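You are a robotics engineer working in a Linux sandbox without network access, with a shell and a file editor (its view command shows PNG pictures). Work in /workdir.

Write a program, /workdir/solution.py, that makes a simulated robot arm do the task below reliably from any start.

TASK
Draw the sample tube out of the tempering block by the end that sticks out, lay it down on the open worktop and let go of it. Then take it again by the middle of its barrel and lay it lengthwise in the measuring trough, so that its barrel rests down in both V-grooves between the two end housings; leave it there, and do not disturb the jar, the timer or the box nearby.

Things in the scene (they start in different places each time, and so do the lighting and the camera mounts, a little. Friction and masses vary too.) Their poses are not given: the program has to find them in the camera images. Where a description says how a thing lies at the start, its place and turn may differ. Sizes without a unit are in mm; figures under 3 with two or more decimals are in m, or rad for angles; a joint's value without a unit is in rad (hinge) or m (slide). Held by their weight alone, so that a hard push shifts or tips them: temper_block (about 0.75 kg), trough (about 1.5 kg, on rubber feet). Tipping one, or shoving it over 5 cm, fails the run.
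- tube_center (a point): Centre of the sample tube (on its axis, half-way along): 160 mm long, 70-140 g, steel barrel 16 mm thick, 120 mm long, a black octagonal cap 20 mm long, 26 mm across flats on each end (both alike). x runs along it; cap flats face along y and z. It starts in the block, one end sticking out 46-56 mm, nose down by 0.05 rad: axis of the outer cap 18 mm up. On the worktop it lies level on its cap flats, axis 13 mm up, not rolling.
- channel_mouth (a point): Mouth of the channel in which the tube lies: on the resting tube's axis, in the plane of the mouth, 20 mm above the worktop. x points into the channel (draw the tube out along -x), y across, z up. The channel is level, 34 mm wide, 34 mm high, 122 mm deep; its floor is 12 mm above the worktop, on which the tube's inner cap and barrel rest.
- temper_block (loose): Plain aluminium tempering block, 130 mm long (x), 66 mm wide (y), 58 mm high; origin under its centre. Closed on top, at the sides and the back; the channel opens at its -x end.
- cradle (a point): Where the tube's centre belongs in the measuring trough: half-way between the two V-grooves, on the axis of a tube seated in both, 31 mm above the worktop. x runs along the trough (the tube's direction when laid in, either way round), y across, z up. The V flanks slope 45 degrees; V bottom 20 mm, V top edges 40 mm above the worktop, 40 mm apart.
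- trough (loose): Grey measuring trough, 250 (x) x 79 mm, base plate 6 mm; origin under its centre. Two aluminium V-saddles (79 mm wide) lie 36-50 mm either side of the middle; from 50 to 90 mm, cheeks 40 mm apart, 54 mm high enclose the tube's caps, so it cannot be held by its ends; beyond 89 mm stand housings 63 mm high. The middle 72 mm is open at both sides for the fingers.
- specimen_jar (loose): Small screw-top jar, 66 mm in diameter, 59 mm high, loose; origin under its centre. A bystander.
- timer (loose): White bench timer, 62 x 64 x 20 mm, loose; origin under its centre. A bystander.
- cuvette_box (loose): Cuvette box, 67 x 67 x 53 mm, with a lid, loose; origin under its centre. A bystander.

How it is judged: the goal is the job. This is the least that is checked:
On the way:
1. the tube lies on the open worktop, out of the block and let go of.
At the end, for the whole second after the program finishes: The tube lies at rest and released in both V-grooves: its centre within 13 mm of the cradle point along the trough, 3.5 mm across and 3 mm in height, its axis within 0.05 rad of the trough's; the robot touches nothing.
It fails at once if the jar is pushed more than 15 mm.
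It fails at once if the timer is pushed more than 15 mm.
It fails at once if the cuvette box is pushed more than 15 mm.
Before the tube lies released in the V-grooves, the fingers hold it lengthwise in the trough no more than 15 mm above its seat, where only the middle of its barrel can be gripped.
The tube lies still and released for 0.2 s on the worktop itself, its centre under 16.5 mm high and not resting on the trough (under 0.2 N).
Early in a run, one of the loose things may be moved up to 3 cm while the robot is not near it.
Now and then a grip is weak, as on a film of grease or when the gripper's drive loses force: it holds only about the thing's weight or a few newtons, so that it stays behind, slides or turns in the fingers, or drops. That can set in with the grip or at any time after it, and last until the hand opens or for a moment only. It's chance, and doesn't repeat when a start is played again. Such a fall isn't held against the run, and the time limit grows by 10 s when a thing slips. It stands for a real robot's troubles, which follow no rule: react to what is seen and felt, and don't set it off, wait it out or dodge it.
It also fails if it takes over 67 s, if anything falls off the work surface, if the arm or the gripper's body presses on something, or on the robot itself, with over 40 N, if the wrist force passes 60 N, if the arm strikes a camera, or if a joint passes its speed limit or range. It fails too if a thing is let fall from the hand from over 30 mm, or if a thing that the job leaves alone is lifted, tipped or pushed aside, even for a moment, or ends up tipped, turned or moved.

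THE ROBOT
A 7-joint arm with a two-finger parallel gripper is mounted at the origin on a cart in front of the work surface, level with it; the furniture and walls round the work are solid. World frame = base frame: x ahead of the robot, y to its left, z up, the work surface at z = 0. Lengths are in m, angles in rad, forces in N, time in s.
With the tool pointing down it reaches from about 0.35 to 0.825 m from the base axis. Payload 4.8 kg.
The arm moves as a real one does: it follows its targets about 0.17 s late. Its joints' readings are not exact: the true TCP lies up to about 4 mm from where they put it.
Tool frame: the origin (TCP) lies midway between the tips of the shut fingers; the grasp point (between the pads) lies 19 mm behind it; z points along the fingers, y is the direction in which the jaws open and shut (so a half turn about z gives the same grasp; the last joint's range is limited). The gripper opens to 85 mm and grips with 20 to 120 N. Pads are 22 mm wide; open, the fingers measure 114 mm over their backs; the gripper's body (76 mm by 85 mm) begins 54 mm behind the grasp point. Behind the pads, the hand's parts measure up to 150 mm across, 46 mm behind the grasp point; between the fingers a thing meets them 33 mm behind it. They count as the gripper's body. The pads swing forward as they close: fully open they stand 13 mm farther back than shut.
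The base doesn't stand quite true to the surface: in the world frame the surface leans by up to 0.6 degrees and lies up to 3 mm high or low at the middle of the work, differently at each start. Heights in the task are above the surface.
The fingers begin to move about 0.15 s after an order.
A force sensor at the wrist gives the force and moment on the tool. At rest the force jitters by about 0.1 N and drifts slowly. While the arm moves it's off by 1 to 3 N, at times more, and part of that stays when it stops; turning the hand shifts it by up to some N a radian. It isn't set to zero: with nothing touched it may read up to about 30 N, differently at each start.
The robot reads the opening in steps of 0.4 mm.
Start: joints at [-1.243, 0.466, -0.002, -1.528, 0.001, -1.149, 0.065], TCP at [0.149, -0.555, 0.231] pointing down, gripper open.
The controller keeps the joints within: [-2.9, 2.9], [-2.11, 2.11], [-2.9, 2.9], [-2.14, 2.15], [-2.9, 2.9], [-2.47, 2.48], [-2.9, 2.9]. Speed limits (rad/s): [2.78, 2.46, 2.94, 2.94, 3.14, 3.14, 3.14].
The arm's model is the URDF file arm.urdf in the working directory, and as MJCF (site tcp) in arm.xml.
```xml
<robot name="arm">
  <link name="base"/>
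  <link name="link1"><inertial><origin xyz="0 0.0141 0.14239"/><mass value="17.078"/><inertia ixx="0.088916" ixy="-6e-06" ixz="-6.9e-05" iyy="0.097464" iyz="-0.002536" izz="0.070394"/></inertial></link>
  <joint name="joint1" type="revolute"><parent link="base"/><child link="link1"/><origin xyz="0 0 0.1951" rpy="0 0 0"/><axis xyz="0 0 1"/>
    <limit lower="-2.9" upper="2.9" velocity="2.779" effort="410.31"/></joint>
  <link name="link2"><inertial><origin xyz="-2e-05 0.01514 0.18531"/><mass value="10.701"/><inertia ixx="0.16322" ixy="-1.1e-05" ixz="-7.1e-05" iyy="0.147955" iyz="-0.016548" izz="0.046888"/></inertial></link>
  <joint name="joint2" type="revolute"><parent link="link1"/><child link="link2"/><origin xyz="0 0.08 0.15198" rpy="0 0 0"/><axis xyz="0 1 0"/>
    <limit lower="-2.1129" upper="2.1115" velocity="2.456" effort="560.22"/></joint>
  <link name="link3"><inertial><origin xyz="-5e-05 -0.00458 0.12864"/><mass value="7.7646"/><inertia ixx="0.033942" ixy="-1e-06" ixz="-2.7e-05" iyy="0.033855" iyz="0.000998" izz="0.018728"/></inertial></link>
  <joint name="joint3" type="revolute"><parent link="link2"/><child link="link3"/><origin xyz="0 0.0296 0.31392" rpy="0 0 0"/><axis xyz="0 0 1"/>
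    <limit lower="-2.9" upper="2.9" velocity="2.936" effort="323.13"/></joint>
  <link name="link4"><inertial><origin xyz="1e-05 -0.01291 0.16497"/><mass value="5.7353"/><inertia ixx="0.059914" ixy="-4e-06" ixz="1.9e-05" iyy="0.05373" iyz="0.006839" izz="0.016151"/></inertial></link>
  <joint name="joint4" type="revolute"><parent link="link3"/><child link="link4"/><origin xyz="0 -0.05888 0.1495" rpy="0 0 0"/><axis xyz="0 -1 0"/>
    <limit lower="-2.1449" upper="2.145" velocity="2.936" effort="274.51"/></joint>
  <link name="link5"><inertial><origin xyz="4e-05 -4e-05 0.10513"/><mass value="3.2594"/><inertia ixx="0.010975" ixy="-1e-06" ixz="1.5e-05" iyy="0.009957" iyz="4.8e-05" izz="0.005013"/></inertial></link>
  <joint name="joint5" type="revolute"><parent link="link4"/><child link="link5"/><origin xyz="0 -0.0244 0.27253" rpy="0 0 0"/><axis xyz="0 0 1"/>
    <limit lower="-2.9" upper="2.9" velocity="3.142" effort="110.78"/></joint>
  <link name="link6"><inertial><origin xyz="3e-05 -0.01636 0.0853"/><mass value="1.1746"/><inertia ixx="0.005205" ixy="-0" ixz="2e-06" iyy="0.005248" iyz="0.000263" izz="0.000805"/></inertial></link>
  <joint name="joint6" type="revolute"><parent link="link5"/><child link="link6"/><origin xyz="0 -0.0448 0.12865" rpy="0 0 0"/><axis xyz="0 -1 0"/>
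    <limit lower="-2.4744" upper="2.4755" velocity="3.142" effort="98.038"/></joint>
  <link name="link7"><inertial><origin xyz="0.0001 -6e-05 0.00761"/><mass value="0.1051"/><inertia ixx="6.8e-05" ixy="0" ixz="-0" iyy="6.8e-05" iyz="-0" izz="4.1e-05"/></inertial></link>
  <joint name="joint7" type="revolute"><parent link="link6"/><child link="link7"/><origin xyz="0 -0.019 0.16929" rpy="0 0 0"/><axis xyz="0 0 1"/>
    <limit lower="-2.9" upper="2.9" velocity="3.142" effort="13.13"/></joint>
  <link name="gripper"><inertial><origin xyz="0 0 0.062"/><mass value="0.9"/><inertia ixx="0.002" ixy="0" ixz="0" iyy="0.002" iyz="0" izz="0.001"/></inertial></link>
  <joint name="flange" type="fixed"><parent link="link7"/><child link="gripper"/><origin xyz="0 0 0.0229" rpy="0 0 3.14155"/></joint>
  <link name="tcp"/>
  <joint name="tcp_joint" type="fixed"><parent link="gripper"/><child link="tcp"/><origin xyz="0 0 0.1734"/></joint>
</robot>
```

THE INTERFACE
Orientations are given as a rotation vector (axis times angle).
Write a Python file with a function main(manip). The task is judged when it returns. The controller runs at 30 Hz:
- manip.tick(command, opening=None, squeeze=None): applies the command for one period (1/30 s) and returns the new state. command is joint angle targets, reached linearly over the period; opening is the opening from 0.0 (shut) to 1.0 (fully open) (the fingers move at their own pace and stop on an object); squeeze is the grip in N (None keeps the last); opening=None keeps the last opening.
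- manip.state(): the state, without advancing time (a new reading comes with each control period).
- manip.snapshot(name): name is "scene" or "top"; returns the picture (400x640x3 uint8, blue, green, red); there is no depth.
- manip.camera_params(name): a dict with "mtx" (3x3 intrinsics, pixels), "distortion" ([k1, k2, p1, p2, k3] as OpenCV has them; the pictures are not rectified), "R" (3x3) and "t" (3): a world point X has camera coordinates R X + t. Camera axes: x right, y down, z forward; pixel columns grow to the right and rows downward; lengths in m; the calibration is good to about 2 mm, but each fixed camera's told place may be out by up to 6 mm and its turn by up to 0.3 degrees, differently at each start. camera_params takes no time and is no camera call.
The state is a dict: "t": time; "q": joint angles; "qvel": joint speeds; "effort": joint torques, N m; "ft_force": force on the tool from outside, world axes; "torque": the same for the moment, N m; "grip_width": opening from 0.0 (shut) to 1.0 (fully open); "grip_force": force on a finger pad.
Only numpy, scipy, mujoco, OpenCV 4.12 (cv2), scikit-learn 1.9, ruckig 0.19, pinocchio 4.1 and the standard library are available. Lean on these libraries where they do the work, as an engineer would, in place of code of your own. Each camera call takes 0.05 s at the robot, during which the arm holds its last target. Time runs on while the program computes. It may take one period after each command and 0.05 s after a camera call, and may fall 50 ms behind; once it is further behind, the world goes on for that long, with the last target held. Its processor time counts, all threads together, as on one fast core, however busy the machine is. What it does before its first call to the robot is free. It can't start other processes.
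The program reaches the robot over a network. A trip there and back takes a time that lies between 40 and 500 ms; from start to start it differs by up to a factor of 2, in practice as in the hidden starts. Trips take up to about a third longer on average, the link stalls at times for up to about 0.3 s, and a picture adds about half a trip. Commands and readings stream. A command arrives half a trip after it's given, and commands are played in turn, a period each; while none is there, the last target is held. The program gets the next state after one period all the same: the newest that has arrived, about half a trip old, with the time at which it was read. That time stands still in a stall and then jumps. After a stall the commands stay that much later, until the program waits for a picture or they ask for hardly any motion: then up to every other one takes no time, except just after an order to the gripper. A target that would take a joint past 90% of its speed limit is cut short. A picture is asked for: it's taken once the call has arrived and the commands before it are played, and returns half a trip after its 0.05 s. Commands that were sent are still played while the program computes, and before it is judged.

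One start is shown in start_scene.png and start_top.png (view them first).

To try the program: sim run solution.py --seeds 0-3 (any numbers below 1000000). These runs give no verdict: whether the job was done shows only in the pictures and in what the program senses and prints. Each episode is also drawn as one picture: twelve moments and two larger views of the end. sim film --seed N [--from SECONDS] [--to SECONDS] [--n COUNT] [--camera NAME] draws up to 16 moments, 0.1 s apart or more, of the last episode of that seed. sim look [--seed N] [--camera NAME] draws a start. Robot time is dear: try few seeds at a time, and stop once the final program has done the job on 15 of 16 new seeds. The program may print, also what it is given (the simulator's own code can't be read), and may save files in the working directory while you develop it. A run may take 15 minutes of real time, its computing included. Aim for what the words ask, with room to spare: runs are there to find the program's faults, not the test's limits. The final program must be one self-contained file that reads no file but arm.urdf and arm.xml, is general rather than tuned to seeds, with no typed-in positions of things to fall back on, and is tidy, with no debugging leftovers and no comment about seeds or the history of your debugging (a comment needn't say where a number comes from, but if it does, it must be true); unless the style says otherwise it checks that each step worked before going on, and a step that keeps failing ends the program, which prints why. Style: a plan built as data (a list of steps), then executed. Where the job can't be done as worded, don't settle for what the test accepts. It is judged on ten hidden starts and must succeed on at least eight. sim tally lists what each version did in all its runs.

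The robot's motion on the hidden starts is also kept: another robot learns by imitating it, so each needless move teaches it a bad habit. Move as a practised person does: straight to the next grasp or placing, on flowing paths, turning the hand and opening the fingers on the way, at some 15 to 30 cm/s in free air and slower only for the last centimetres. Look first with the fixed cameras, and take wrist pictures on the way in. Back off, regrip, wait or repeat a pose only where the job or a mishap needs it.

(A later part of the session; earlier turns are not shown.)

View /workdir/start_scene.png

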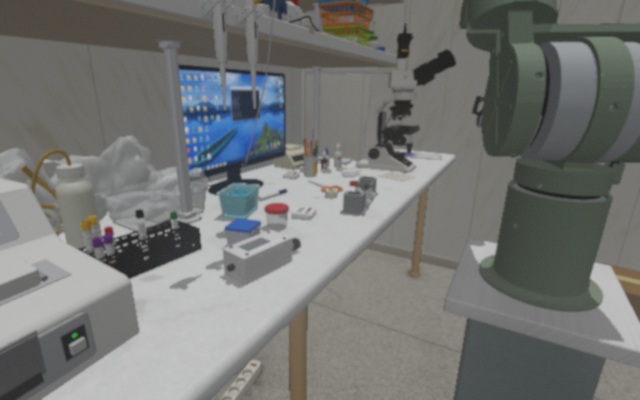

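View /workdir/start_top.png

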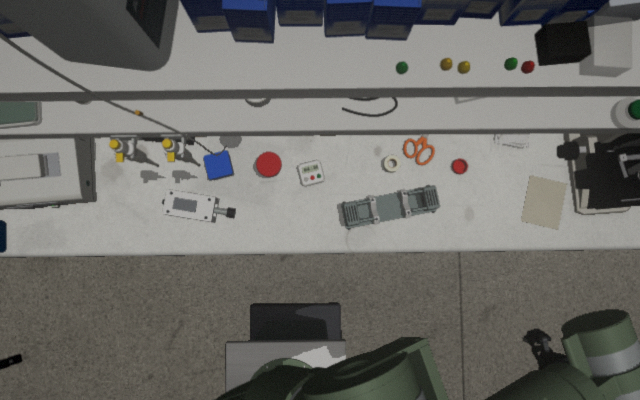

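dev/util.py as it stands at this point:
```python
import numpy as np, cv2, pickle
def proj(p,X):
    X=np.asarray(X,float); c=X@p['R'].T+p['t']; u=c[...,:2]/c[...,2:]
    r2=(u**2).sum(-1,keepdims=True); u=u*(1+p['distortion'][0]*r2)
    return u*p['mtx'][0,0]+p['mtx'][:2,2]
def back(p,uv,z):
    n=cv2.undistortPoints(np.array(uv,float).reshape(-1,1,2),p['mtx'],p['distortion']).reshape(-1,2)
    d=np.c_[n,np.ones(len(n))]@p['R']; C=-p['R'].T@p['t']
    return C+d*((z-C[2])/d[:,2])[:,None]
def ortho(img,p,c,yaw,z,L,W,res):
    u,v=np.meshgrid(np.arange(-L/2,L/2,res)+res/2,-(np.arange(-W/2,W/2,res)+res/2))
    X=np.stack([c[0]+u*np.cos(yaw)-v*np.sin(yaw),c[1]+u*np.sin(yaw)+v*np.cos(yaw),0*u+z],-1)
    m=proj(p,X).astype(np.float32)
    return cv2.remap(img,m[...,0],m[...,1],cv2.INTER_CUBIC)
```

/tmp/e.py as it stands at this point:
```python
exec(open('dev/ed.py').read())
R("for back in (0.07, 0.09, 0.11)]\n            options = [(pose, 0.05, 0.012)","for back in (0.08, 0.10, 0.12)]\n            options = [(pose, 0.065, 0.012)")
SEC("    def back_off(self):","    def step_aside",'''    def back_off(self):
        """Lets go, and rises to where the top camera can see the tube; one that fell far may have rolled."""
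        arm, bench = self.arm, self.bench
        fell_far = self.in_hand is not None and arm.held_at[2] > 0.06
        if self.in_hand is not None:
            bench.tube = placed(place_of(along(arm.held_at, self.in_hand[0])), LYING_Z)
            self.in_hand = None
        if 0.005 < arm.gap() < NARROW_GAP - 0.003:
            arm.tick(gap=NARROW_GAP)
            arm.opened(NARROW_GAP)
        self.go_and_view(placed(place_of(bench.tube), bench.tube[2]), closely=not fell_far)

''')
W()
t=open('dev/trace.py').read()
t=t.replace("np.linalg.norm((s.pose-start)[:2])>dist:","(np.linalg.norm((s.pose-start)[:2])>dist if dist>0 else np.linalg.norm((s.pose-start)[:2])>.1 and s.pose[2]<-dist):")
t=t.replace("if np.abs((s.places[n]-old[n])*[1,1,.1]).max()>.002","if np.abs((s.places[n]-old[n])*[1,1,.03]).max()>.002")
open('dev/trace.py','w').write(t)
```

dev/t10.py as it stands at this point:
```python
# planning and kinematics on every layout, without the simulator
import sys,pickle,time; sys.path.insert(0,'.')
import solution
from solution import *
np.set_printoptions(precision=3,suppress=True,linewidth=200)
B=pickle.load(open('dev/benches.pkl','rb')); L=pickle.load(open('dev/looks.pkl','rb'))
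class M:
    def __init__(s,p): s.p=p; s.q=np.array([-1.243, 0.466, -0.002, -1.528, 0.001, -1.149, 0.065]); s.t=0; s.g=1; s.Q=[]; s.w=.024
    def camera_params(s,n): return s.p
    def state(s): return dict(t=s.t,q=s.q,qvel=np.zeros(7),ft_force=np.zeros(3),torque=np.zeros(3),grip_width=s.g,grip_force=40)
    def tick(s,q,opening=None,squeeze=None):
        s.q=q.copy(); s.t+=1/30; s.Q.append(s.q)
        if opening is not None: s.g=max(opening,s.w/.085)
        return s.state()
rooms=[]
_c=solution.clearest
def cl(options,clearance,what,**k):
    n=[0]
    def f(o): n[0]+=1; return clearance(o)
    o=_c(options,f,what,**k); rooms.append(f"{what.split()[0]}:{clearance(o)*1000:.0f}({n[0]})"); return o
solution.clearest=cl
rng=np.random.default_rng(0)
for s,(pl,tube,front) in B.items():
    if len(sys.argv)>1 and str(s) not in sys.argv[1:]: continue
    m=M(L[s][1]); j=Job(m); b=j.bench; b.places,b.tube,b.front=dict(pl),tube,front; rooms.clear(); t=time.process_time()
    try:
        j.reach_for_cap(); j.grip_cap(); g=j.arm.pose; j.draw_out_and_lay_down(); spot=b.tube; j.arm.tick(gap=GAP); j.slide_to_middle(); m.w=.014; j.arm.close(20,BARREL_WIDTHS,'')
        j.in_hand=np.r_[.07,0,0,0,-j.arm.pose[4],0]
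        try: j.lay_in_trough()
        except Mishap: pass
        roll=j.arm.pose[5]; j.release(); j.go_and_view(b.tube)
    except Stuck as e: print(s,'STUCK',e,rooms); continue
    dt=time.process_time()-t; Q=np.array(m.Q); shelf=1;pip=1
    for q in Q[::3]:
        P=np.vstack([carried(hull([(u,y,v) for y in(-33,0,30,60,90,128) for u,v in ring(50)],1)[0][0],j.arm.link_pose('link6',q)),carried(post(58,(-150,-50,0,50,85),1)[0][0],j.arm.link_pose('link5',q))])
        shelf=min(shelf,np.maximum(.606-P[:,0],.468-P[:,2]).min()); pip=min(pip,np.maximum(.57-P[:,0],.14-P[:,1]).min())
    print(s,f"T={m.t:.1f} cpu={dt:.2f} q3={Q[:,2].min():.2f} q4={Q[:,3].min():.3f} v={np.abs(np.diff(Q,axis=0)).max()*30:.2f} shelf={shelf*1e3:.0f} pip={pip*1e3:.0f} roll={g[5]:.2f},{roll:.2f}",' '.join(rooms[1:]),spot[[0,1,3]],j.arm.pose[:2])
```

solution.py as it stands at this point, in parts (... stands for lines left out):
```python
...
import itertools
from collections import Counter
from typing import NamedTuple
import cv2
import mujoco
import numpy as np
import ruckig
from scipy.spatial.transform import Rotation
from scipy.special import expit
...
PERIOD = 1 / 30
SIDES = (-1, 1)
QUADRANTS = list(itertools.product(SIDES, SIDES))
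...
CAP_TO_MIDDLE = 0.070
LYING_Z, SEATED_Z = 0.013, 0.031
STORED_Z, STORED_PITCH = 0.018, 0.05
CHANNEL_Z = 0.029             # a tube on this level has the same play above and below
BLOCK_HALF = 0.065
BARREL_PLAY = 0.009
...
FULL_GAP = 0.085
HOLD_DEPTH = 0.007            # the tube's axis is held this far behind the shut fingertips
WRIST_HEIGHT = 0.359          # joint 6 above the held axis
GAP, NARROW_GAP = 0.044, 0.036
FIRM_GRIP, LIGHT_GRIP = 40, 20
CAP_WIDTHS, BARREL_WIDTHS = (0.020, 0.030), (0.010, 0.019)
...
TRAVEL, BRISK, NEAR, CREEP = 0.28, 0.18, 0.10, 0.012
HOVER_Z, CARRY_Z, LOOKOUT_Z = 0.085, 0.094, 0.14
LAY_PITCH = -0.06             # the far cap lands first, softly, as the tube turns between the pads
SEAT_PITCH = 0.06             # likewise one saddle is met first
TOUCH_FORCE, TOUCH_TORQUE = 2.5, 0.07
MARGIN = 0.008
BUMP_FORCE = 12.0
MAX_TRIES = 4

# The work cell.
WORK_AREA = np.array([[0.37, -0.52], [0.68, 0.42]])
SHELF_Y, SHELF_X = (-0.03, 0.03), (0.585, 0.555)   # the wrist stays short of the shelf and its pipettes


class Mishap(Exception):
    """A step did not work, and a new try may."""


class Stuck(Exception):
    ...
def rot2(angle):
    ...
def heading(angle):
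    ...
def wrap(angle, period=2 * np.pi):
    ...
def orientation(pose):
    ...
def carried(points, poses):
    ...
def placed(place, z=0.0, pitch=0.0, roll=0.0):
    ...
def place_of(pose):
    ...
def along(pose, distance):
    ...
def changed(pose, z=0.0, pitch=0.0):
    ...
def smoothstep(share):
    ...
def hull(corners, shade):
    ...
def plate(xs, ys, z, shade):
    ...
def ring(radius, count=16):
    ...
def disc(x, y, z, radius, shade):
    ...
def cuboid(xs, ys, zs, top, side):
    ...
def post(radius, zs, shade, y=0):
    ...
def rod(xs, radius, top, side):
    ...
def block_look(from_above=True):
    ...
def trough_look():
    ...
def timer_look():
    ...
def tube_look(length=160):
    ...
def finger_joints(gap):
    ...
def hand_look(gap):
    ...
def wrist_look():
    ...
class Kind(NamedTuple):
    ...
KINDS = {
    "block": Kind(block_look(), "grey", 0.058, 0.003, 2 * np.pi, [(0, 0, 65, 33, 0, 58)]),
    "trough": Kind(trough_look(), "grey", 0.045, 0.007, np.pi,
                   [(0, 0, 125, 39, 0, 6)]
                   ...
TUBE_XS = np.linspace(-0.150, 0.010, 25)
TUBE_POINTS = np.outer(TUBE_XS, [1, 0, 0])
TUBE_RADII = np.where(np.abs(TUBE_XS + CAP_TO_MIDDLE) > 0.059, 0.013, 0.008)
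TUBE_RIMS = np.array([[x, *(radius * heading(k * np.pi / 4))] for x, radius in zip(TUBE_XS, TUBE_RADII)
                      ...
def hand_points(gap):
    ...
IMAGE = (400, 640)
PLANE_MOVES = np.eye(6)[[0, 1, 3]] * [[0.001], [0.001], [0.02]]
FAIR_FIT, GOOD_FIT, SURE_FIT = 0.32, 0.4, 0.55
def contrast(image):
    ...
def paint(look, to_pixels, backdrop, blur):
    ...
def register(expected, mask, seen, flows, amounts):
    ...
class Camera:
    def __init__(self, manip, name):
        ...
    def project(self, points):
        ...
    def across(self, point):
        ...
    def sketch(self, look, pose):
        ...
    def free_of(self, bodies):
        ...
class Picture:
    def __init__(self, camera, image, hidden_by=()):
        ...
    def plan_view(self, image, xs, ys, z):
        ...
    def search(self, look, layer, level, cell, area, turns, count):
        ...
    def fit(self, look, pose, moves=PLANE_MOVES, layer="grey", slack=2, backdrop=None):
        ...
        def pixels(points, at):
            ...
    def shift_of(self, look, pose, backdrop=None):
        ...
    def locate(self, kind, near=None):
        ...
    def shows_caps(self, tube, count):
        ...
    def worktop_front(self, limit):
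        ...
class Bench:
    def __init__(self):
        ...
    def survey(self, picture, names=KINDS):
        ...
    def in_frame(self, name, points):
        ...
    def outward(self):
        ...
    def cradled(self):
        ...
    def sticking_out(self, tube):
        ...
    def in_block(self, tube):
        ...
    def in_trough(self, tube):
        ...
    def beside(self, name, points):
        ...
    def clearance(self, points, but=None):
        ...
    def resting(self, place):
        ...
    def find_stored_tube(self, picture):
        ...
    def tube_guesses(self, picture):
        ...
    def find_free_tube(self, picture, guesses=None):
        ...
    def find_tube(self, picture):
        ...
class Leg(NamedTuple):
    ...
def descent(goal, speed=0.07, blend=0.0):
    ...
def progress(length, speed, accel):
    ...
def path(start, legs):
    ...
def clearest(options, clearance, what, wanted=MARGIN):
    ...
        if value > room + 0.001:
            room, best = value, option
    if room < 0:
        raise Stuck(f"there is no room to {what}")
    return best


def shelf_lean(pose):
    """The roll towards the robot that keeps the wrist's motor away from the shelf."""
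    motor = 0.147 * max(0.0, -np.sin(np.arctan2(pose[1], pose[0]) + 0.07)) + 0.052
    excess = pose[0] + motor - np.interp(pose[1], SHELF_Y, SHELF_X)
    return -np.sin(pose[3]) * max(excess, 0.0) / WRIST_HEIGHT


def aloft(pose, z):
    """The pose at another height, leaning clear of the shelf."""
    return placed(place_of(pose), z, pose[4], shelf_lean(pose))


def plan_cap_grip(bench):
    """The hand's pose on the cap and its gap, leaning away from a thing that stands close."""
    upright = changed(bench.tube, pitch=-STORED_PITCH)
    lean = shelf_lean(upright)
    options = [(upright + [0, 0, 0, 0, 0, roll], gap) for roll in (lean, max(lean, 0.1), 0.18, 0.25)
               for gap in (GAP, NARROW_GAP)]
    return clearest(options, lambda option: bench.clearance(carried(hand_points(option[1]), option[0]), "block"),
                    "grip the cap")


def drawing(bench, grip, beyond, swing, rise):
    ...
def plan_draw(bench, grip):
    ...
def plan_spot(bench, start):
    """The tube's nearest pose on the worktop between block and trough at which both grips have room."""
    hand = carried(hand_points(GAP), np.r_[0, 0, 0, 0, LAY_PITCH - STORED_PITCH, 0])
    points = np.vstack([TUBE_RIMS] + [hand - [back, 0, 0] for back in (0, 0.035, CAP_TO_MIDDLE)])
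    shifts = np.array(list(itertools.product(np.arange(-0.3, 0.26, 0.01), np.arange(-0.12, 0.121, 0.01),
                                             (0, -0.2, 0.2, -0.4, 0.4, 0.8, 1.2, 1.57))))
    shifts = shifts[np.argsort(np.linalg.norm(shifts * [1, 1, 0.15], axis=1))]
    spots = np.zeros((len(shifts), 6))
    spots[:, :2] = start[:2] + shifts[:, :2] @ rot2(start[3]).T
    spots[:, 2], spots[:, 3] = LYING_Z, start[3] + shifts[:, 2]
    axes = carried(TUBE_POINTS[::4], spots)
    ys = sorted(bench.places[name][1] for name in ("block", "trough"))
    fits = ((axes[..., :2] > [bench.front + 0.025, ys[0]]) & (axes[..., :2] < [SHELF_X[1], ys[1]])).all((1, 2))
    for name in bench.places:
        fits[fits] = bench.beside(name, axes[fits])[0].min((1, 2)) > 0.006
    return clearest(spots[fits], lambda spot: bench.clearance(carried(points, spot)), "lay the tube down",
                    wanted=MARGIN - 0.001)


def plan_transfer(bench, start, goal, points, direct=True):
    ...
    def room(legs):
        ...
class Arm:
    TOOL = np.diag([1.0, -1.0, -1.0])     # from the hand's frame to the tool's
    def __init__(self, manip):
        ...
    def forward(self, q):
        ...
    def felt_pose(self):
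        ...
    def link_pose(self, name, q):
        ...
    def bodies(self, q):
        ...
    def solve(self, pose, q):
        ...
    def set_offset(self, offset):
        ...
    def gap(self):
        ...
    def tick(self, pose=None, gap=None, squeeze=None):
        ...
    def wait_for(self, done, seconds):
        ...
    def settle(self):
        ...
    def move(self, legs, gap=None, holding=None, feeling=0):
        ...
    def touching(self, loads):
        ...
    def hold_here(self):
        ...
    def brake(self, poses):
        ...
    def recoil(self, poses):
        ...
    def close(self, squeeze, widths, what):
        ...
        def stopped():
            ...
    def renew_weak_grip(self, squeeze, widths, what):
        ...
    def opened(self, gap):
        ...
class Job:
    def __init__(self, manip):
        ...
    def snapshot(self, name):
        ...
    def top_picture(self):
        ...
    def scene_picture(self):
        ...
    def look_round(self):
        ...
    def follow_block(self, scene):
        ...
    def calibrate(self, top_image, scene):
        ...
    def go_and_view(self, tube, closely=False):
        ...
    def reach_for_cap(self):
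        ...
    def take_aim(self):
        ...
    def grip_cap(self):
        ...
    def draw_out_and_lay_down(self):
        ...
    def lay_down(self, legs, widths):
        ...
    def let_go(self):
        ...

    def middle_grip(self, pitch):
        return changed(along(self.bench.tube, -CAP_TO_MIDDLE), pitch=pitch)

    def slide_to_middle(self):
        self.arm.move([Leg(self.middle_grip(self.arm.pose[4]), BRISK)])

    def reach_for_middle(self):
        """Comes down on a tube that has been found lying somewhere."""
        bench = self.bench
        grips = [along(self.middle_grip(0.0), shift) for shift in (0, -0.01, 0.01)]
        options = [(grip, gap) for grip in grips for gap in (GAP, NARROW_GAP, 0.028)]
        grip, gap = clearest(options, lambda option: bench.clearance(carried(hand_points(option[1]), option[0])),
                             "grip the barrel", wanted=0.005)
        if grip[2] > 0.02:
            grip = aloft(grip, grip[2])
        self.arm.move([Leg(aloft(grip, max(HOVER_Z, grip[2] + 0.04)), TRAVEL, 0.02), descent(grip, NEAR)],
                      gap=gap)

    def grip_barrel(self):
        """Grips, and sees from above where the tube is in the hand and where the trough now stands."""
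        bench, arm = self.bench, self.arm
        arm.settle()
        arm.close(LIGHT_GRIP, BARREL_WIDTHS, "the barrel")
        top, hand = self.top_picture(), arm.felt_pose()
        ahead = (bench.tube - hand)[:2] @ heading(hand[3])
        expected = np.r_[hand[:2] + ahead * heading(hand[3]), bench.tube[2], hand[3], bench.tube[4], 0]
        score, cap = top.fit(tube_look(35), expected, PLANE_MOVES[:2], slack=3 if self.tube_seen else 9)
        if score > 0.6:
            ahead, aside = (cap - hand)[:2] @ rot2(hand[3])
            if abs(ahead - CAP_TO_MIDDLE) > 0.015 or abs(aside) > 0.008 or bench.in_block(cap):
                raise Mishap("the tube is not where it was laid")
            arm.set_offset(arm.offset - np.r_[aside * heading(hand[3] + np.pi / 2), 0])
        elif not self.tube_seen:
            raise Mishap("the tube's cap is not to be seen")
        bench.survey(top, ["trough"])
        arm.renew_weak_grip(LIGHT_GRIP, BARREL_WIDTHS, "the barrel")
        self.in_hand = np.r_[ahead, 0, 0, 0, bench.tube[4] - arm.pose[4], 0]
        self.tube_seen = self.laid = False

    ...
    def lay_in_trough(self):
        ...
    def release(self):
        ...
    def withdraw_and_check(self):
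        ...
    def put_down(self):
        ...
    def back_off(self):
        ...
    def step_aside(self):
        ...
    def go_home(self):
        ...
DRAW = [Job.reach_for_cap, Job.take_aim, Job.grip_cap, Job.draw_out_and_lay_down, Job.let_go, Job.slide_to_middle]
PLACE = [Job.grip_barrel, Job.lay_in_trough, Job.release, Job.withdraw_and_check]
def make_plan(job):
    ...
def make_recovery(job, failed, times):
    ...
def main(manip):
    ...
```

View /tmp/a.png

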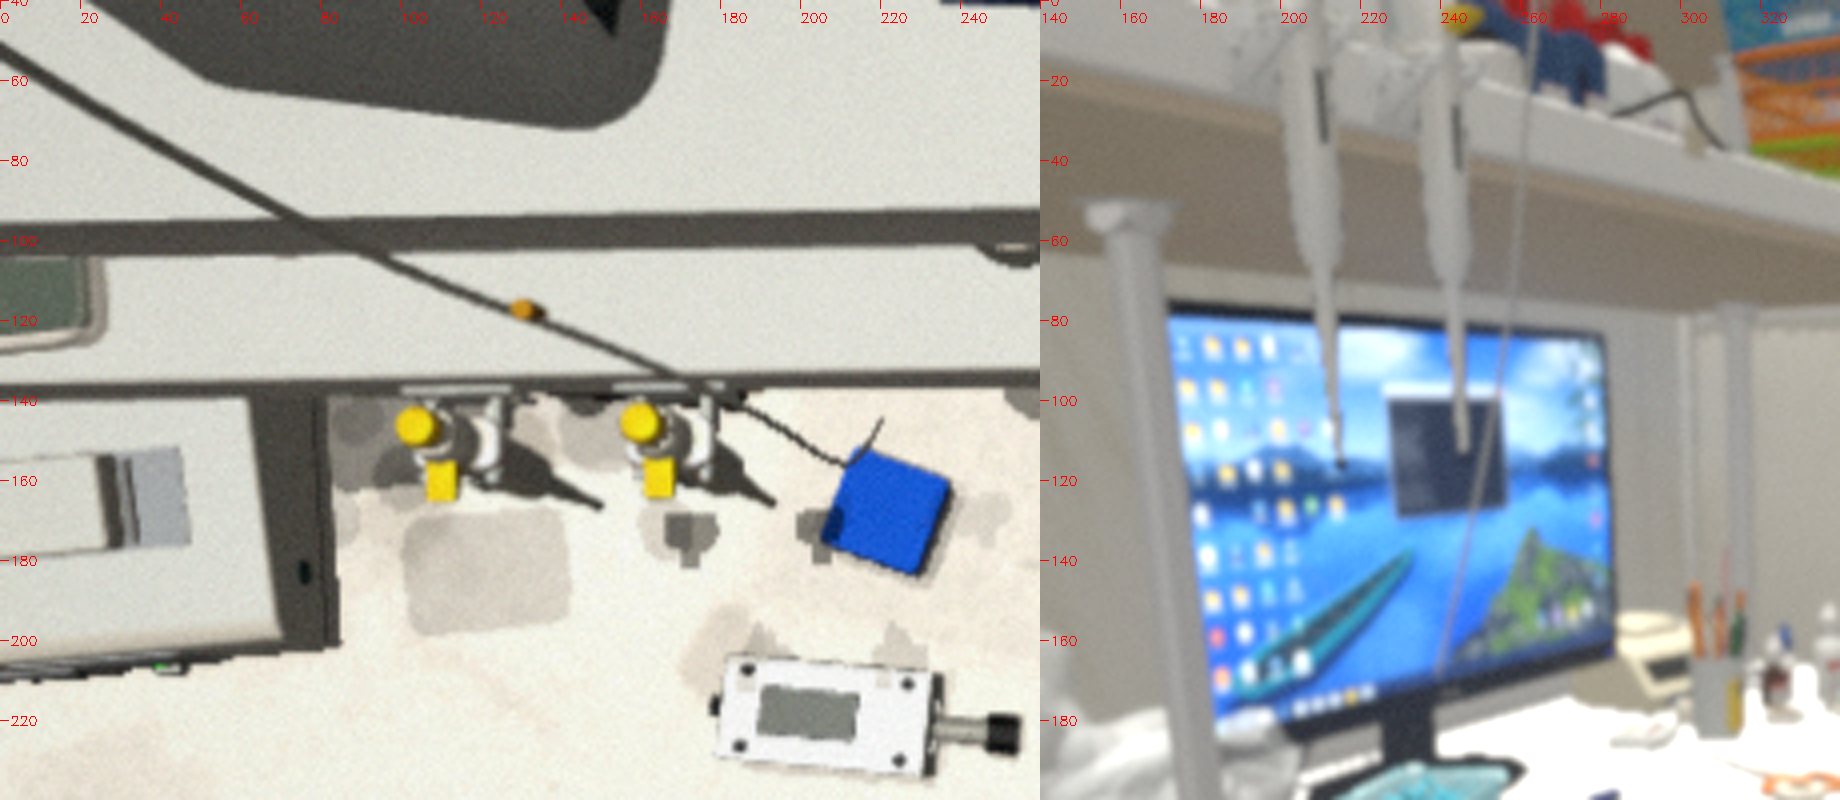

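```bash
cd /workdir && python - <<'E'
import sys,pickle; sys.path[:0]=['.','dev']
from util import *
from solution import *
np.set_printoptions(precision=3,suppress=True,linewidth=200)
log,pics=pickle.load(open('dev/run_13.pkl','rb'))
T=[p for p in pics if p[0]=='top'][0][2]; S=[p for p in pics if p[0]=='scene'][0][2]
sc=np.array([(263.3,5),(261,40),(256.5,80),(252,110),(246,140),(240,168),(238,180)])
for uv in [(150,127),(170,135),(185,141),(193,146),(200,150),(206,154),(211,156)]:
    P=np.array([back(T,uv,z)[0] for z in np.arange(0,.8,.002)]); p=proj(S,P); ok=(p[:,1]>-40)&(p[:,1]<185)
    e=np.abs(p[:,0]-np.interp(p[:,1],sc[:,1],sc[:,0]))+1e3*~ok; i=e.argmin(); print(uv,P[i],p[i],e[i])
for a,b in (((193,166),(245.5,113)),((150,166),(215,116))):
    P=np.array([back(T,a,z)[0] for z in np.arange(0,.8,.002)]); e=np.linalg.norm(proj(S,P)-b,axis=1); print('tip',P[e.argmin()],e.min())
print('pipette top',back(T,(165,164),.6),back(T,(178,160),.5))
class M:
    def state(s): return log[-1][3]
a=Arm(M()); q=log[-1][3]['q']; w=a.link_pose('link6',q)
print(carried(np.array([[0,y,0] for y in(-.032,0,.045,.088,.125)]),w))
E
```

```text
(150, 127) [0.591 0.157 0.604] [226.78  -39.864] 36.5203003476272
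(170, 135) [0.577 0.126 0.61 ] [242.965 -39.663] 20.335438586217606
(185, 141) [0.567 0.103 0.614] [254.326 -39.281] 8.974253181377549
(193, 146) [0.559 0.091 0.616] [261.169 -39.295] 2.131401164407862
(200, 150) [0.559 0.087 0.584] [263.36  -21.049] 0.06022438446137812
(206, 154) [0.563 0.09  0.524] [262.854  11.141] 0.04282818263408217
(211, 156) [0.573 0.097 0.444] [259.621  52.114] 0.016538806789242244
tip [0.573 0.157 0.318] 0.5178444700598102
tip [0.574 0.244 0.318] 1.371146195130481
pipette top [[0.536 0.135 0.6  ]] [[0.557 0.142 0.5  ]]
[[0.538 0.076 0.373]
 [0.527 0.106 0.37 ]
 [0.511 0.148 0.366]
 [0.495 0.188 0.362]
 [0.482 0.222 0.359]]
```

```bash
cd /workdir && python - <<'E'
import sys,pickle; sys.path[:0]=['.','dev']
from util import *
np.set_printoptions(precision=3,suppress=True,linewidth=200)
log,pics=pickle.load(open('dev/run_13.pkl','rb'))
T=[p for p in pics if p[0]=='top'][0][2]; S=[p for p in pics if p[0]=='scene'][0][2]
tp=np.array([(90,103),(130,119),(170,135),(185,141),(193,146),(200,150),(206,154),(211,156),(215,153),(220,145)],float)
tp=np.vstack([np.linspace(a,b,30) for a,b in zip(tp,tp[1:])])
C=-S['R'].T@S['t']
for uv in [(263.3,5),(261,40),(256.5,80),(252,110),(246,140),(240,168)]:
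    n=cv2.undistortPoints(np.array(uv,float).reshape(-1,1,2),S['mtx'],S['distortion']).reshape(2); d=np.r_[n,1]@S['R']
    P=C+np.outer(np.arange(.5,1.3,.001),d); e=np.linalg.norm(proj(T,P)[:,None]-tp,axis=2).min(1); i=e.argmin(); print(uv,P[i],proj(T,P[i]),e[i].round(1))
print('cams',C,-T['R'].T@T['t'])
E
python - <<'E'
import cv2,numpy as np
I=[cv2.resize(cv2.imread(f'/workdir/dev/look_top_{k}.png')[110:180,130:250],None,fx=4,fy=4,interpolation=cv2.INTER_CUBIC) for k in range(12)]
cv2.imwrite('/tmp/a.png',np.vstack([np.hstack(I[i:i+4]) for i in (0,4,8)]))
E
```

View /tmp/a.png

```text
(263.3, 5) [0.562 0.089 0.536] [205.182 153.618] 0.2
(261, 40) [0.569 0.094 0.468] [210.183 155.599] 0.1
(256.5, 80) [0.585 0.098 0.387] [216.076 154.125] 1.6
(252, 110) [0.595 0.109 0.323] [216.398 154.612] 2.1
(246, 140) [0.608 0.122 0.257] [215.733 153.805] 1.1
(240, 168) [0.616 0.141 0.195] [212.377 154.957] 0.0
cams [0.063 0.735 0.34 ] [ 0.423 -0.075  1.356]
```

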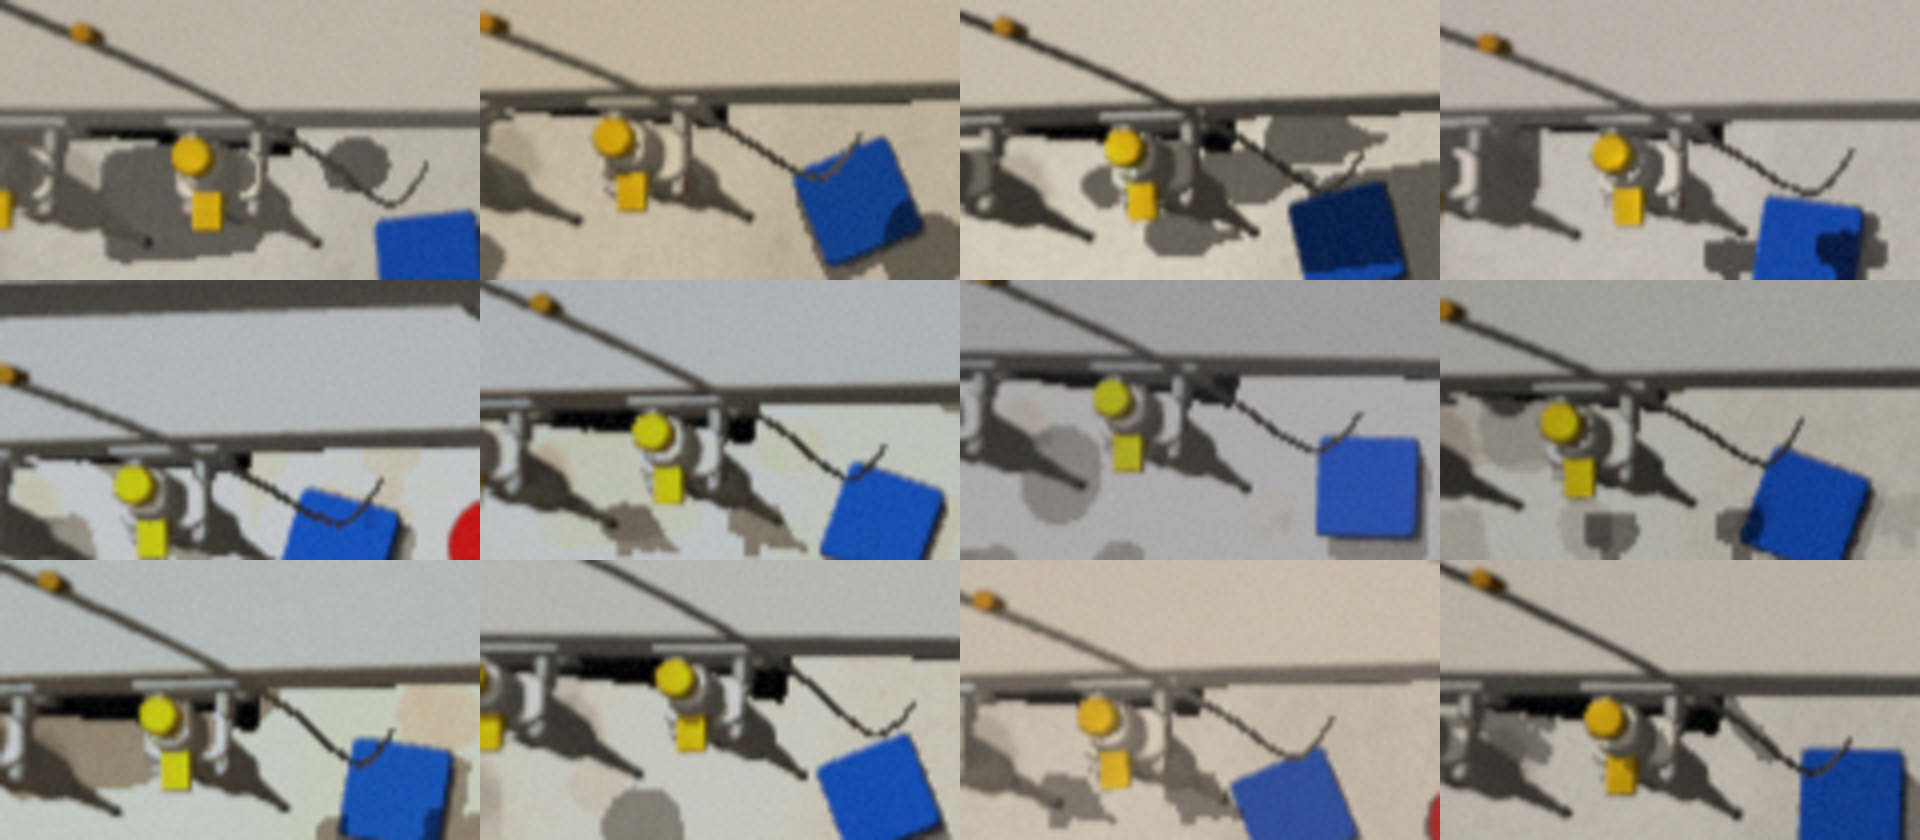

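```bash
cd /workdir && export OMP_NUM_THREADS=1 OPENBLAS_NUM_THREADS=1; python - <<'E'
t=open('dev/t10.py').read()
t=t.replace("pip=min(pip,np.maximum(.57-P[:,0],.14-P[:,1]).min())","pip=min(pip,hazard(j.arm,q))")
t=t.replace("rng=np","""H=np.array([[.559,.087,.62],[.562,.089,.536],[.569,.094,.468],[.581,.098,.387],[.595,.109,.323],[.608,.122,.257]])
H=np.vstack([np.c_[np.linspace(a,b,12),np.full(12,.003)] for a,b in zip(H,H[1:])]+[np.linspace([.573,y,.318,.003],[.573,y,.42,.012],12) for y in(.157,.244)]+[np.linspace([.573,y,.42,.012],[.565,y,.62,.03],20) for y in(.157,.244)])
def hazard(arm,q):
    out=1
    for name,ax,c,lo,hi,r in (('link6',1,[0,0,0],-.033,.128,.053),('link5',2,[0,0,0],-.22,.09,.06),('link6',2,[0,-.019,0],0,.29,.04)):
        w=arm.link_pose(name,q); p=(H[:,:3]-w[:3])@orientation(w)-c
        a=np.maximum(lo-p[:,ax],p[:,ax]-hi); b=np.linalg.norm(np.delete(p,ax,1),axis=1)-r
        out=min(out,(np.hypot(np.maximum(a,0),np.maximum(b,0))+np.minimum(np.maximum(a,b),0)-H[:,3]).min())
    return out
rng=np""")
open('dev/t10.py','w').write(t)
E
python dev/t10.py | awk '{print $1,$7,$8}' | sort -t= -k3 -n | head -16
cat > /tmp/e.py <<'E'
exec(open('dev/ed.py').read())
R("SHELF_Y, SHELF_X = (-0.03, 0.03), (0.585, 0.555)   # the wrist stays short of the shelf and its pipettes",
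  "SHELF_Y, SHELF_X = (-0.09, -0.05), (0.585, 0.553)  # the wrist stays short of the shelf and what hangs from it")
SEC("def shelf_lean(pose):","def plan_cap_grip",'''def overhang(pose):
    """How far the wrist and its motor reach too close to the shelf, for one pose of the hand or several."""
    x, y = (pose[..., :2] + WRIST_HEIGHT * orientation(pose)[..., :2, 2]).T
    motor = 0.147 * np.maximum(0, -np.sin(np.arctan2(y, x) + 0.07)) + 0.052
    return np.maximum(x + motor - np.interp(y, SHELF_Y, SHELF_X), 0)


def aloft(pose, z):
    """The pose at another height, with the roll towards the robot that keeps the wrist clear of the shelf."""
    upright = placed(place_of(pose), z, pose[4])
    return upright - [0, 0, 0, 0, 0, np.sin(pose[3]) * overhang(upright) / WRIST_HEIGHT]


''')
R("    lean = shelf_lean(upright)\n","    lean = aloft(upright, upright[2])[5]\n")
R("""    hand = carried(hand_points(GAP), np.r_[0, 0, 0, 0, LAY_PITCH - STORED_PITCH, 0])
""","""    pitch = LAY_PITCH - STORED_PITCH
    hand = carried(hand_points(GAP), np.r_[0, 0, 0, 0, pitch, 0])
""")
R("""    for name in bench.places:
        fits[fits] = bench.beside""","""    for back in (0, CAP_TO_MIDDLE):
        fits[fits] = overhang(changed(along(spots[fits], -back), pitch=pitch)) < 0.008
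    for name in bench.places:
        fits[fits] = bench.beside""")
SEC("    def reach_for_middle(self):","    def grip_barrel",'''    def reach_for_middle(self):
        """Comes down on a tube that has been found lying somewhere."""
        grips = [along(self.middle_grip(0.0), shift) for shift in (0, -0.01, 0.01)]
        options = [(aloft(grip, grip[2]), gap) for grip in grips for gap in (GAP, NARROW_GAP, 0.028)]

        def room(option):
            points = carried(hand_points(option[1]), option[0])
            return min(self.bench.clearance(points), points[:, 2].min())

        grip, gap = clearest(options, room, "grip the barrel", wanted=0.005)
        self.arm.move([Leg(aloft(grip, max(HOVER_Z, grip[2] + 0.04)), TRAVEL, 0.02), descent(grip, NEAR)], gap=gap)

''')
W()
E
python /tmp/e.py; python dev/t10.py > /tmp/o.txt; awk '{print $1,$7,$8}' /tmp/o.txt | sort -t= -k3 -n | head -12; cat /tmp/o.txt | cut -c1-190
```

```text
7 shelf=26 pip=-16
35 shelf=33 pip=5
1 shelf=33 pip=10
57 shelf=32 pip=11
9 shelf=38 pip=11
14 shelf=25 pip=12
48 shelf=31 pip=12
53 shelf=23 pip=16
20 shelf=36 pip=18
31 shelf=29 pip=19
56 shelf=39 pip=19
44 shelf=27 pip=26
46 shelf=47 pip=26
50 shelf=32 pip=26
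43 shelf=35 pip=30
47 shelf=18 pip=30
1 shelf=31 pip=10
57 shelf=30 pip=13
9 shelf=38 pip=13
14 shelf=26 pip=14
48 shelf=31 pip=14
35 shelf=33 pip=15
20 shelf=35 pip=18
53 shelf=23 pip=18
31 shelf=25 pip=21
56 shelf=39 pip=21
44 shelf=26 pip=26
46 shelf=47 pip=26
0 T=14.4 cpu=0.59 q3=-0.23 q4=-2.080 v=1.10 shelf=33 pip=52 roll=0.00,0.02 grip:44(1) draw:49(1) lay:18(1) carry:17(1) carry:17(1) [ 0.446 -0.069 -1.755] [ 0.322 -0.22 ]
1 T=15.3 cpu=0.84 q3=-0.23 q4=-2.079 v=1.10 shelf=31 pip=10 roll=0.00,0.04 grip:41(1) draw:23(1) lay:18(1) carry:17(1) carry:17(1) [ 0.51   0.003 -1.405] [ 0.322 -0.22 ]
2 T=14.5 cpu=0.71 q3=-0.22 q4=-2.078 v=1.06 shelf=32 pip=39 roll=0.00,0.04 grip:42(1) draw:48(1) lay:18(1) carry:17(1) carry:17(1) [ 0.462 -0.059 -1.723] [ 0.342 -0.187]
3 T=14.5 cpu=0.78 q3=-0.23 q4=-2.079 v=1.09 shelf=21 pip=49 roll=0.00,0.13 grip:38(1) draw:44(1) lay:18(1) carry:17(1) carry:17(1) [ 0.476 -0.06  -1.531] [ 0.377 -0.206]
4 T=14.1 cpu=0.87 q3=-0.27 q4=-2.084 v=1.14 shelf=31 pip=66 roll=0.00,0.04 grip:50(1) draw:13(1) lay:8(2) carry:7(1) carry:7(1) [ 0.426 -0.09  -1.733] [ 0.342 -0.187]
5 T=14.3 cpu=0.82 q3=-0.34 q4=-2.092 v=1.24 shelf=26 pip=74 roll=0.00,0.11 grip:50(1) draw:50(1) lay:18(1) carry:17(1) carry:17(1) [ 0.428 -0.068 -1.653] [ 0.377 -0.206]
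6 T=14.4 cpu=0.89 q3=-0.33 q4=-2.091 v=1.23 shelf=32 pip=77 roll=0.00,0.01 grip:35(1) draw:41(1) lay:18(1) carry:17(1) carry:17(1) [ 0.433 -0.085 -1.612] [ 0.342 -0.187]
7 T=17.0 cpu=1.27 q3=-0.27 q4=-2.084 v=1.15 shelf=26 pip=38 roll=0.00,0.11 grip:50(1) draw:5(63) lay:8(84) carry:3(2) carry:8(1) [ 0.449 -0.178 -2.008] [ 0.355 -0.243]
8 T=14.5 cpu=0.66 q3=-0.22 q4=-2.078 v=1.07 shelf=32 pip=30 roll=0.00,0.03 grip:36(1) draw:21(1) lay:9(1) carry:17(1) carry:17(1) [ 0.5   -0.045 -1.454] [ 0.342 -0.187]
9 T=16.5 cpu=1.18 q3=-0.22 q4=-2.078 v=1.03 shelf=38 pip=13 roll=0.01,0.00 grip:9(2) draw:8(58) lay:13(6) carry:12(1) carry:13(1) [ 0.463 -0.026 -1.791] [ 0.322 -0.22 ]
10 T=14.1 cpu=0.63 q3=-0.28 q4=-2.086 v=1.17 shelf=30 pip=60 roll=0.00,0.06 grip:50(1) draw:24(1) lay:14(1) carry:17(1) carry:17(1) [ 0.434 -0.073 -1.704] [ 0.359 -0.152]
11 T=14.3 cpu=0.61 q3=-0.22 q4=-2.078 v=0.97 shelf=33 pip=49 roll=0.00,0.02 grip:25(1) draw:32(1) lay:18(1) carry:17(1) carry:17(1) [ 0.449 -0.108 -1.753] [ 0.322 -0.22 ]
12 T=14.2 cpu=0.67 q3=-0.33 q4=-2.091 v=1.23 shelf=29 pip=63 roll=0.00,0.06 grip:49(1) draw:24(1) lay:8(1) carry:9(1) carry:17(1) [ 0.434 -0.096 -1.701] [ 0.342 -0.187]
13 T=14.8 cpu=0.78 q3=-0.30 q4=-2.087 v=1.20 shelf=27 pip=41 roll=0.00,0.05 grip:50(1) draw:50(1) lay:18(1) carry:17(1) carry:17(1) [ 0.462 -0.012 -1.66 ] [ 0.322 -0.22 ]
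14 T=16.1 cpu=0.79 q3=-0.18 q4=-2.072 v=1.00 shelf=26 pip=14 roll=0.08,0.15 grip:30(1) draw:11(13) lay:7(1) carry:14(1) carry:14(1) [ 0.505 -0.016 -1.52 ] [ 0.377 -0.206]
15 T=15.1 cpu=0.71 q3=-0.49 q4=-2.108 v=1.42 shelf=24 pip=68 roll=0.00,0.06 grip:50(1) draw:50(1) lay:18(1) carry:17(1) carry:17(1) [ 0.425 -0.    -1.745] [ 0.342 -0.187]
16 T=14.3 cpu=0.58 q3=-0.22 q4=-2.078 v=1.03 shelf=33 pip=34 roll=0.00,0.00 grip:27(1) draw:32(1) lay:18(1) carry:17(1) carry:17(1) [ 0.476 -0.061 -1.631] [ 0.373 -0.115]
17 T=14.5 cpu=0.57 q3=-0.27 q4=-2.084 v=1.15 shelf=25 pip=64 roll=0.00,0.08 grip:28(1) draw:34(1) lay:18(1) carry:17(1) carry:17(1) [ 0.45  -0.068 -1.627] [ 0.3   -0.308]
18 T=14.9 cpu=0.72 q3=-0.31 q4=-2.089 v=1.21 shelf=15 pip=52 roll=0.00,0.15 grip:50(1) draw:50(1) lay:18(1) carry:17(1) carry:17(1) [ 0.443 -0.038 -1.722] [ 0.377 -0.206]
19 T=14.7 cpu=0.77 q3=-0.47 q4=-2.106 v=1.40 shelf=46 pip=65 roll=0.00,0.00 grip:50(1) draw:50(1) lay:18(1) carry:17(1) carry:17(1) [ 0.428 -0.016 -1.732] [ 0.382 -0.077]
20 T=14.2 cpu=0.67 q3=-0.22 q4=-2.078 v=0.79 shelf=35 pip=18 roll=0.00,0.00 grip:18(1) draw:27(1) lay:18(1) carry:17(1) carry:17(1) [ 0.498 -0.131 -1.562] [ 0.322 -0.22 ]
21 T=14.3 cpu=0.71 q3=-0.27 q4=-2.085 v=1.15 shelf=28 pip=72 roll=0.00,0.05 grip:50(1) draw:50(1) lay:18(1) carry:17(1) carry:17(1) [ 0.428 -0.093 -1.727] [ 0.342 -0.187]
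22 T=14.3 cpu=0.84 q3=-0.29 q4=-2.086 v=1.18 shelf=51 pip=59 roll=0.00,0.00 grip:50(1) draw:50(1) lay:18(1) carry:17(1) carry:17(1) [ 0.468 -0.055 -1.502] [ 0.342 -0.187]
23 T=14.7 cpu=0.81 q3=-0.28 q4=-2.085 v=1.17 shelf=22 pip=42 roll=0.00,0.16 grip:43(1) draw:49(1) lay:18(1) carry:17(1) carry:17(1) [ 0.454 -0.032 -1.718] [ 0.377 -0.206]
24 T=14.4 cpu=0.80 q3=-0.22 q4=-2.078 v=1.08 shelf=28 pip=62 roll=0.00,0.07 grip:50(1) draw:50(1) lay:18(1) carry:17(1) carry:17(1) [ 0.459 -0.096 -1.583] [ 0.322 -0.22 ]
25 T=14.0 cpu=0.65 q3=-0.04 q4=-2.043 v=1.13 shelf=41 pip=36 roll=0.00,0.00 grip:50(1) draw:13(1) lay:13(1) carry:10(1) carry:13(2) [ 0.469 -0.174 -1.616] [ 0.267 -0.337]
26 T=14.5 cpu=0.59 q3=-0.11 q4=-2.062 v=0.90 shelf=33 pip=33 roll=0.00,0.03 grip:37(1) draw:44(1) lay:18(1) carry:17(1) carry:17(1) [ 0.499 -0.106 -1.48 ] [ 0.267 -0.337]
27 T=14.6 cpu=0.62 q3=-0.37 q4=-2.096 v=1.29 shelf=28 pip=66 roll=0.00,0.10 grip:50(1) draw:50(1) lay:18(1) carry:17(1) carry:17(1) [ 0.439 -0.036 -1.634] [ 0.396 -0.167]
28 T=15.0 cpu=0.70 q3=-0.35 q4=-2.093 v=1.27 shelf=28 pip=37 roll=0.00,0.04 grip:50(1) draw:50(1) lay:18(1) carry:17(1) carry:17(1) [ 0.446  0.017 -1.754] [ 0.3   -0.308]
29 T=14.4 cpu=0.91 q3=-0.39 q4=-2.098 v=1.31 shelf=54 pip=76 roll=0.00,0.00 grip:50(1) draw:50(1) lay:18(1) carry:17(1) carry:17(1) [ 0.426 -0.038 -1.653] [ 0.272 -0.28 ]
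30 T=14.2 cpu=0.73 q3=-0.30 q4=-2.087 v=1.18 shelf=27 pip=64 roll=0.00,0.06 grip:50(1) draw:19(1) lay:16(1) carry:16(1) carry:17(2) [ 0.45  -0.094 -1.523] [ 0.342 -0.187]
31 T=14.5 cpu=0.84 q3=-0.22 q4=-2.078 v=1.05 shelf=25 pip=21 roll=0.03,0.05 grip:19(1) draw:25(1) lay:18(1) carry:17(1) carry:17(1) [ 0.501 -0.087 -1.579] [ 0.342 -0.187]
32 T=14.2 cpu=0.72 q3=-0.23 q4=-2.079 v=1.08 shelf=25 pip=69 roll=0.00,0.08 grip:50(1) draw:50(1) lay:18(1) carry:17(1) carry:17(1) [ 0.439 -0.122 -1.638] [ 0.342 -0.187]
33 T=14.5 cpu=0.76 q3=-0.38 q4=-2.097 v=1.24 shelf=32 pip=49 roll=0.18,0.04 grip:9(5) draw:14(1) lay:14(1) carry:17(1) carry:17(1) [ 0.467 -0.084 -1.669] [ 0.342 -0.187]
34 T=14.2 cpu=0.81 q3=-0.26 q4=-2.084 v=1.14 shelf=61 pip=68 roll=0.00,0.00 grip:50(1) draw:12(1) lay:9(1) carry:9(1) carry:12(2) [ 0.457 -0.096 -1.504] [ 0.382 -0.077]
35 T=15.1 cpu=0.66 q3=-0.22 q4=-2.078 v=0.78 shelf=33 pip=15 roll=0.03,0.03 grip:24(1) draw:9(4) lay:15(4) carry:10(1) carry:14(1) [ 0.498 -0.13  -1.512] [ 0.322 -0.22 ]
36 T=14.5 cpu=0.63 q3=-0.14 q4=-2.066 v=0.95 shelf=20 pip=38 roll=0.00,0.15 grip:30(1) draw:38(1) lay:18(1) carry:17(1) carry:17(1) [ 0.481 -0.097 -1.6  ] [ 0.355 -0.243]
37 T=14.8 cpu=0.65 q3=-0.12 q4=-2.064 v=0.92 shelf=24 pip=35 roll=0.18,0.08 grip:9(5) draw:10(1) lay:14(1) carry:11(1) carry:17(1) [ 0.516 -0.122 -1.495] [ 0.298 -0.376]
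38 T=14.1 cpu=0.69 q3=-0.24 q4=-2.081 v=1.11 shelf=28 pip=65 roll=0.00,0.11 grip:50(1) draw:50(1) lay:18(1) carry:17(1) carry:17(1) [ 0.458 -0.103 -1.513] [ 0.377 -0.206]
39 T=14.2 cpu=0.62 q3=-0.32 q4=-2.090 v=1.21 shelf=33 pip=69 roll=0.00,0.00 grip:50(1) draw:18(1) lay:14(1) carry:15(1) carry:17(2) [ 0.428 -0.089 -1.643] [ 0.359 -0.152]
40 T=14.4 cpu=0.60 q3=-0.22 q4=-2.078 v=1.08 shelf=32 pip=46 roll=0.00,0.04 grip:41(1) draw:47(1) lay:18(1) carry:17(1) carry:17(1) [ 0.454 -0.066 -1.738] [ 0.342 -0.187]
41 T=14.3 cpu=0.56 q3=-0.22 q4=-2.078 v=1.06 shelf=31 pip=49 roll=0.00,0.01 grip:41(1) draw:15(1) lay:13(1) carry:12(1) carry:14(2) [ 0.486 -0.086 -1.437] [ 0.373 -0.115]
42 T=14.2 cpu=0.54 q3=-0.11 q4=-2.062 v=0.93 shelf=43 pip=33 roll=0.00,0.00 grip:42(1) draw:48(1) lay:18(1) carry:17(1) carry:17(1) [ 0.499 -0.099 -1.485] [ 0.298 -0.376]
43 T=14.1 cpu=0.56 q3=-0.22 q4=-2.078 v=0.86 shelf=31 pip=30 roll=0.00,0.02 grip:38(1) draw:45(1) lay:18(1) carry:17(1) carry:17(1) [ 0.502 -0.163 -1.436] [ 0.322 -0.22 ]
44 T=14.2 cpu=0.55 q3=-0.22 q4=-2.078 v=0.86 shelf=26 pip=26 roll=0.00,0.10 grip:50(1) draw:50(1) lay:18(1) carry:17(1) carry:17(1) [ 0.517 -0.105 -1.377] [ 0.342 -0.187]
45 T=16.2 cpu=0.71 q3=-0.27 q4=-2.085 v=1.17 shelf=25 pip=31 roll=0.00,0.06 grip:32(1) draw:12(10) lay:9(19) carry:17(1) carry:17(1) [ 0.468 -0.013 -1.442] [ 0.3   -0.308]
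46 T=14.6 cpu=0.62 q3=-0.22 q4=-2.078 v=0.94 shelf=47 pip=26 roll=0.00,0.00 grip:17(1) draw:23(1) lay:16(1) carry:17(1) carry:17(1) [ 0.501 -0.077 -1.517] [ 0.272 -0.28 ]
47 T=14.7 cpu=0.67 q3=-0.20 q4=-2.076 v=1.15 shelf=16 pip=30 roll=0.00,0.13 grip:38(1) draw:43(1) lay:18(1) carry:17(1) carry:17(1) [ 0.465 -0.05  -1.726] [ 0.334 -0.344]
48 T=16.3 cpu=0.68 q3=-0.20 q4=-2.075 v=1.05 shelf=31 pip=14 roll=0.01,0.06 grip:20(1) draw:13(13) lay:11(13) carry:14(1) carry:14(1) [ 0.472 -0.018 -1.591] [ 0.355 -0.243]
49 T=15.0 cpu=0.61 q3=-0.31 q4=-2.089 v=1.21 shelf=26 pip=44 roll=0.00,0.07 grip:40(1) draw:39(1) lay:18(1) carry:17(1) carry:17(1) [ 0.473 -0.018 -1.516] [ 0.3   -0.308]
50 T=14.8 cpu=0.74 q3=-0.22 q4=-2.078 v=0.95 shelf=31 pip=36 roll=0.18,0.05 grip:9(5) draw:14(1) lay:18(1) carry:17(1) carry:17(1) [ 0.518 -0.102 -1.381] [ 0.322 -0.22 ]
51 T=14.5 cpu=0.61 q3=-0.15 q4=-2.069 v=1.06 shelf=17 pip=46 roll=0.00,0.13 grip:50(1) draw:50(1) lay:18(1) carry:17(1) carry:17(1) [ 0.46  -0.105 -1.675] [ 0.377 -0.206]
52 T=14.2 cpu=0.80 q3=-0.23 q4=-2.079 v=1.09 shelf=66 pip=62 roll=0.00,0.00 grip:39(1) draw:13(1) lay:8(1) carry:9(1) carry:16(2) [ 0.437 -0.09  -1.763] [ 0.382 -0.077]
53 T=14.4 cpu=0.67 q3=-0.08 q4=-2.056 v=0.84 shelf=23 pip=18 roll=0.02,0.16 grip:17(1) draw:25(1) lay:18(1) carry:17(1) carry:17(1) [ 0.509 -0.091 -1.419] [ 0.377 -0.206]
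54 T=14.2 cpu=0.64 q3=-0.32 q4=-2.090 v=1.21 shelf=32 pip=53 roll=0.00,0.00 grip:50(1) draw:14(1) lay:9(1) carry:10(1) carry:16(2) [ 0.451 -0.058 -1.541] [ 0.382 -0.077]
55 T=14.8 cpu=0.59 q3=-0.36 q4=-2.095 v=1.28 shelf=39 pip=62 roll=0.00,0.00 grip:50(1) draw:50(1) lay:18(1) carry:17(1) carry:17(1) [ 0.44  -0.019 -1.677] [ 0.342 -0.187]
56 T=15.5 cpu=0.65 q3=-0.22 q4=-2.078 v=0.88 shelf=39 pip=21 roll=0.05,0.00 grip:10(2) draw:8(5) lay:10(3) carry:9(1) carry:9(1) [ 0.498 -0.066 -1.576] [ 0.342 -0.187]
57 T=14.5 cpu=0.60 q3=-0.22 q4=-2.078 v=1.00 shelf=30 pip=13 roll=0.03,0.05 grip:8(1) draw:15(1) lay:18(1) carry:17(1) carry:17(1) [ 0.497 -0.032 -1.621] [ 0.342 -0.187]
```

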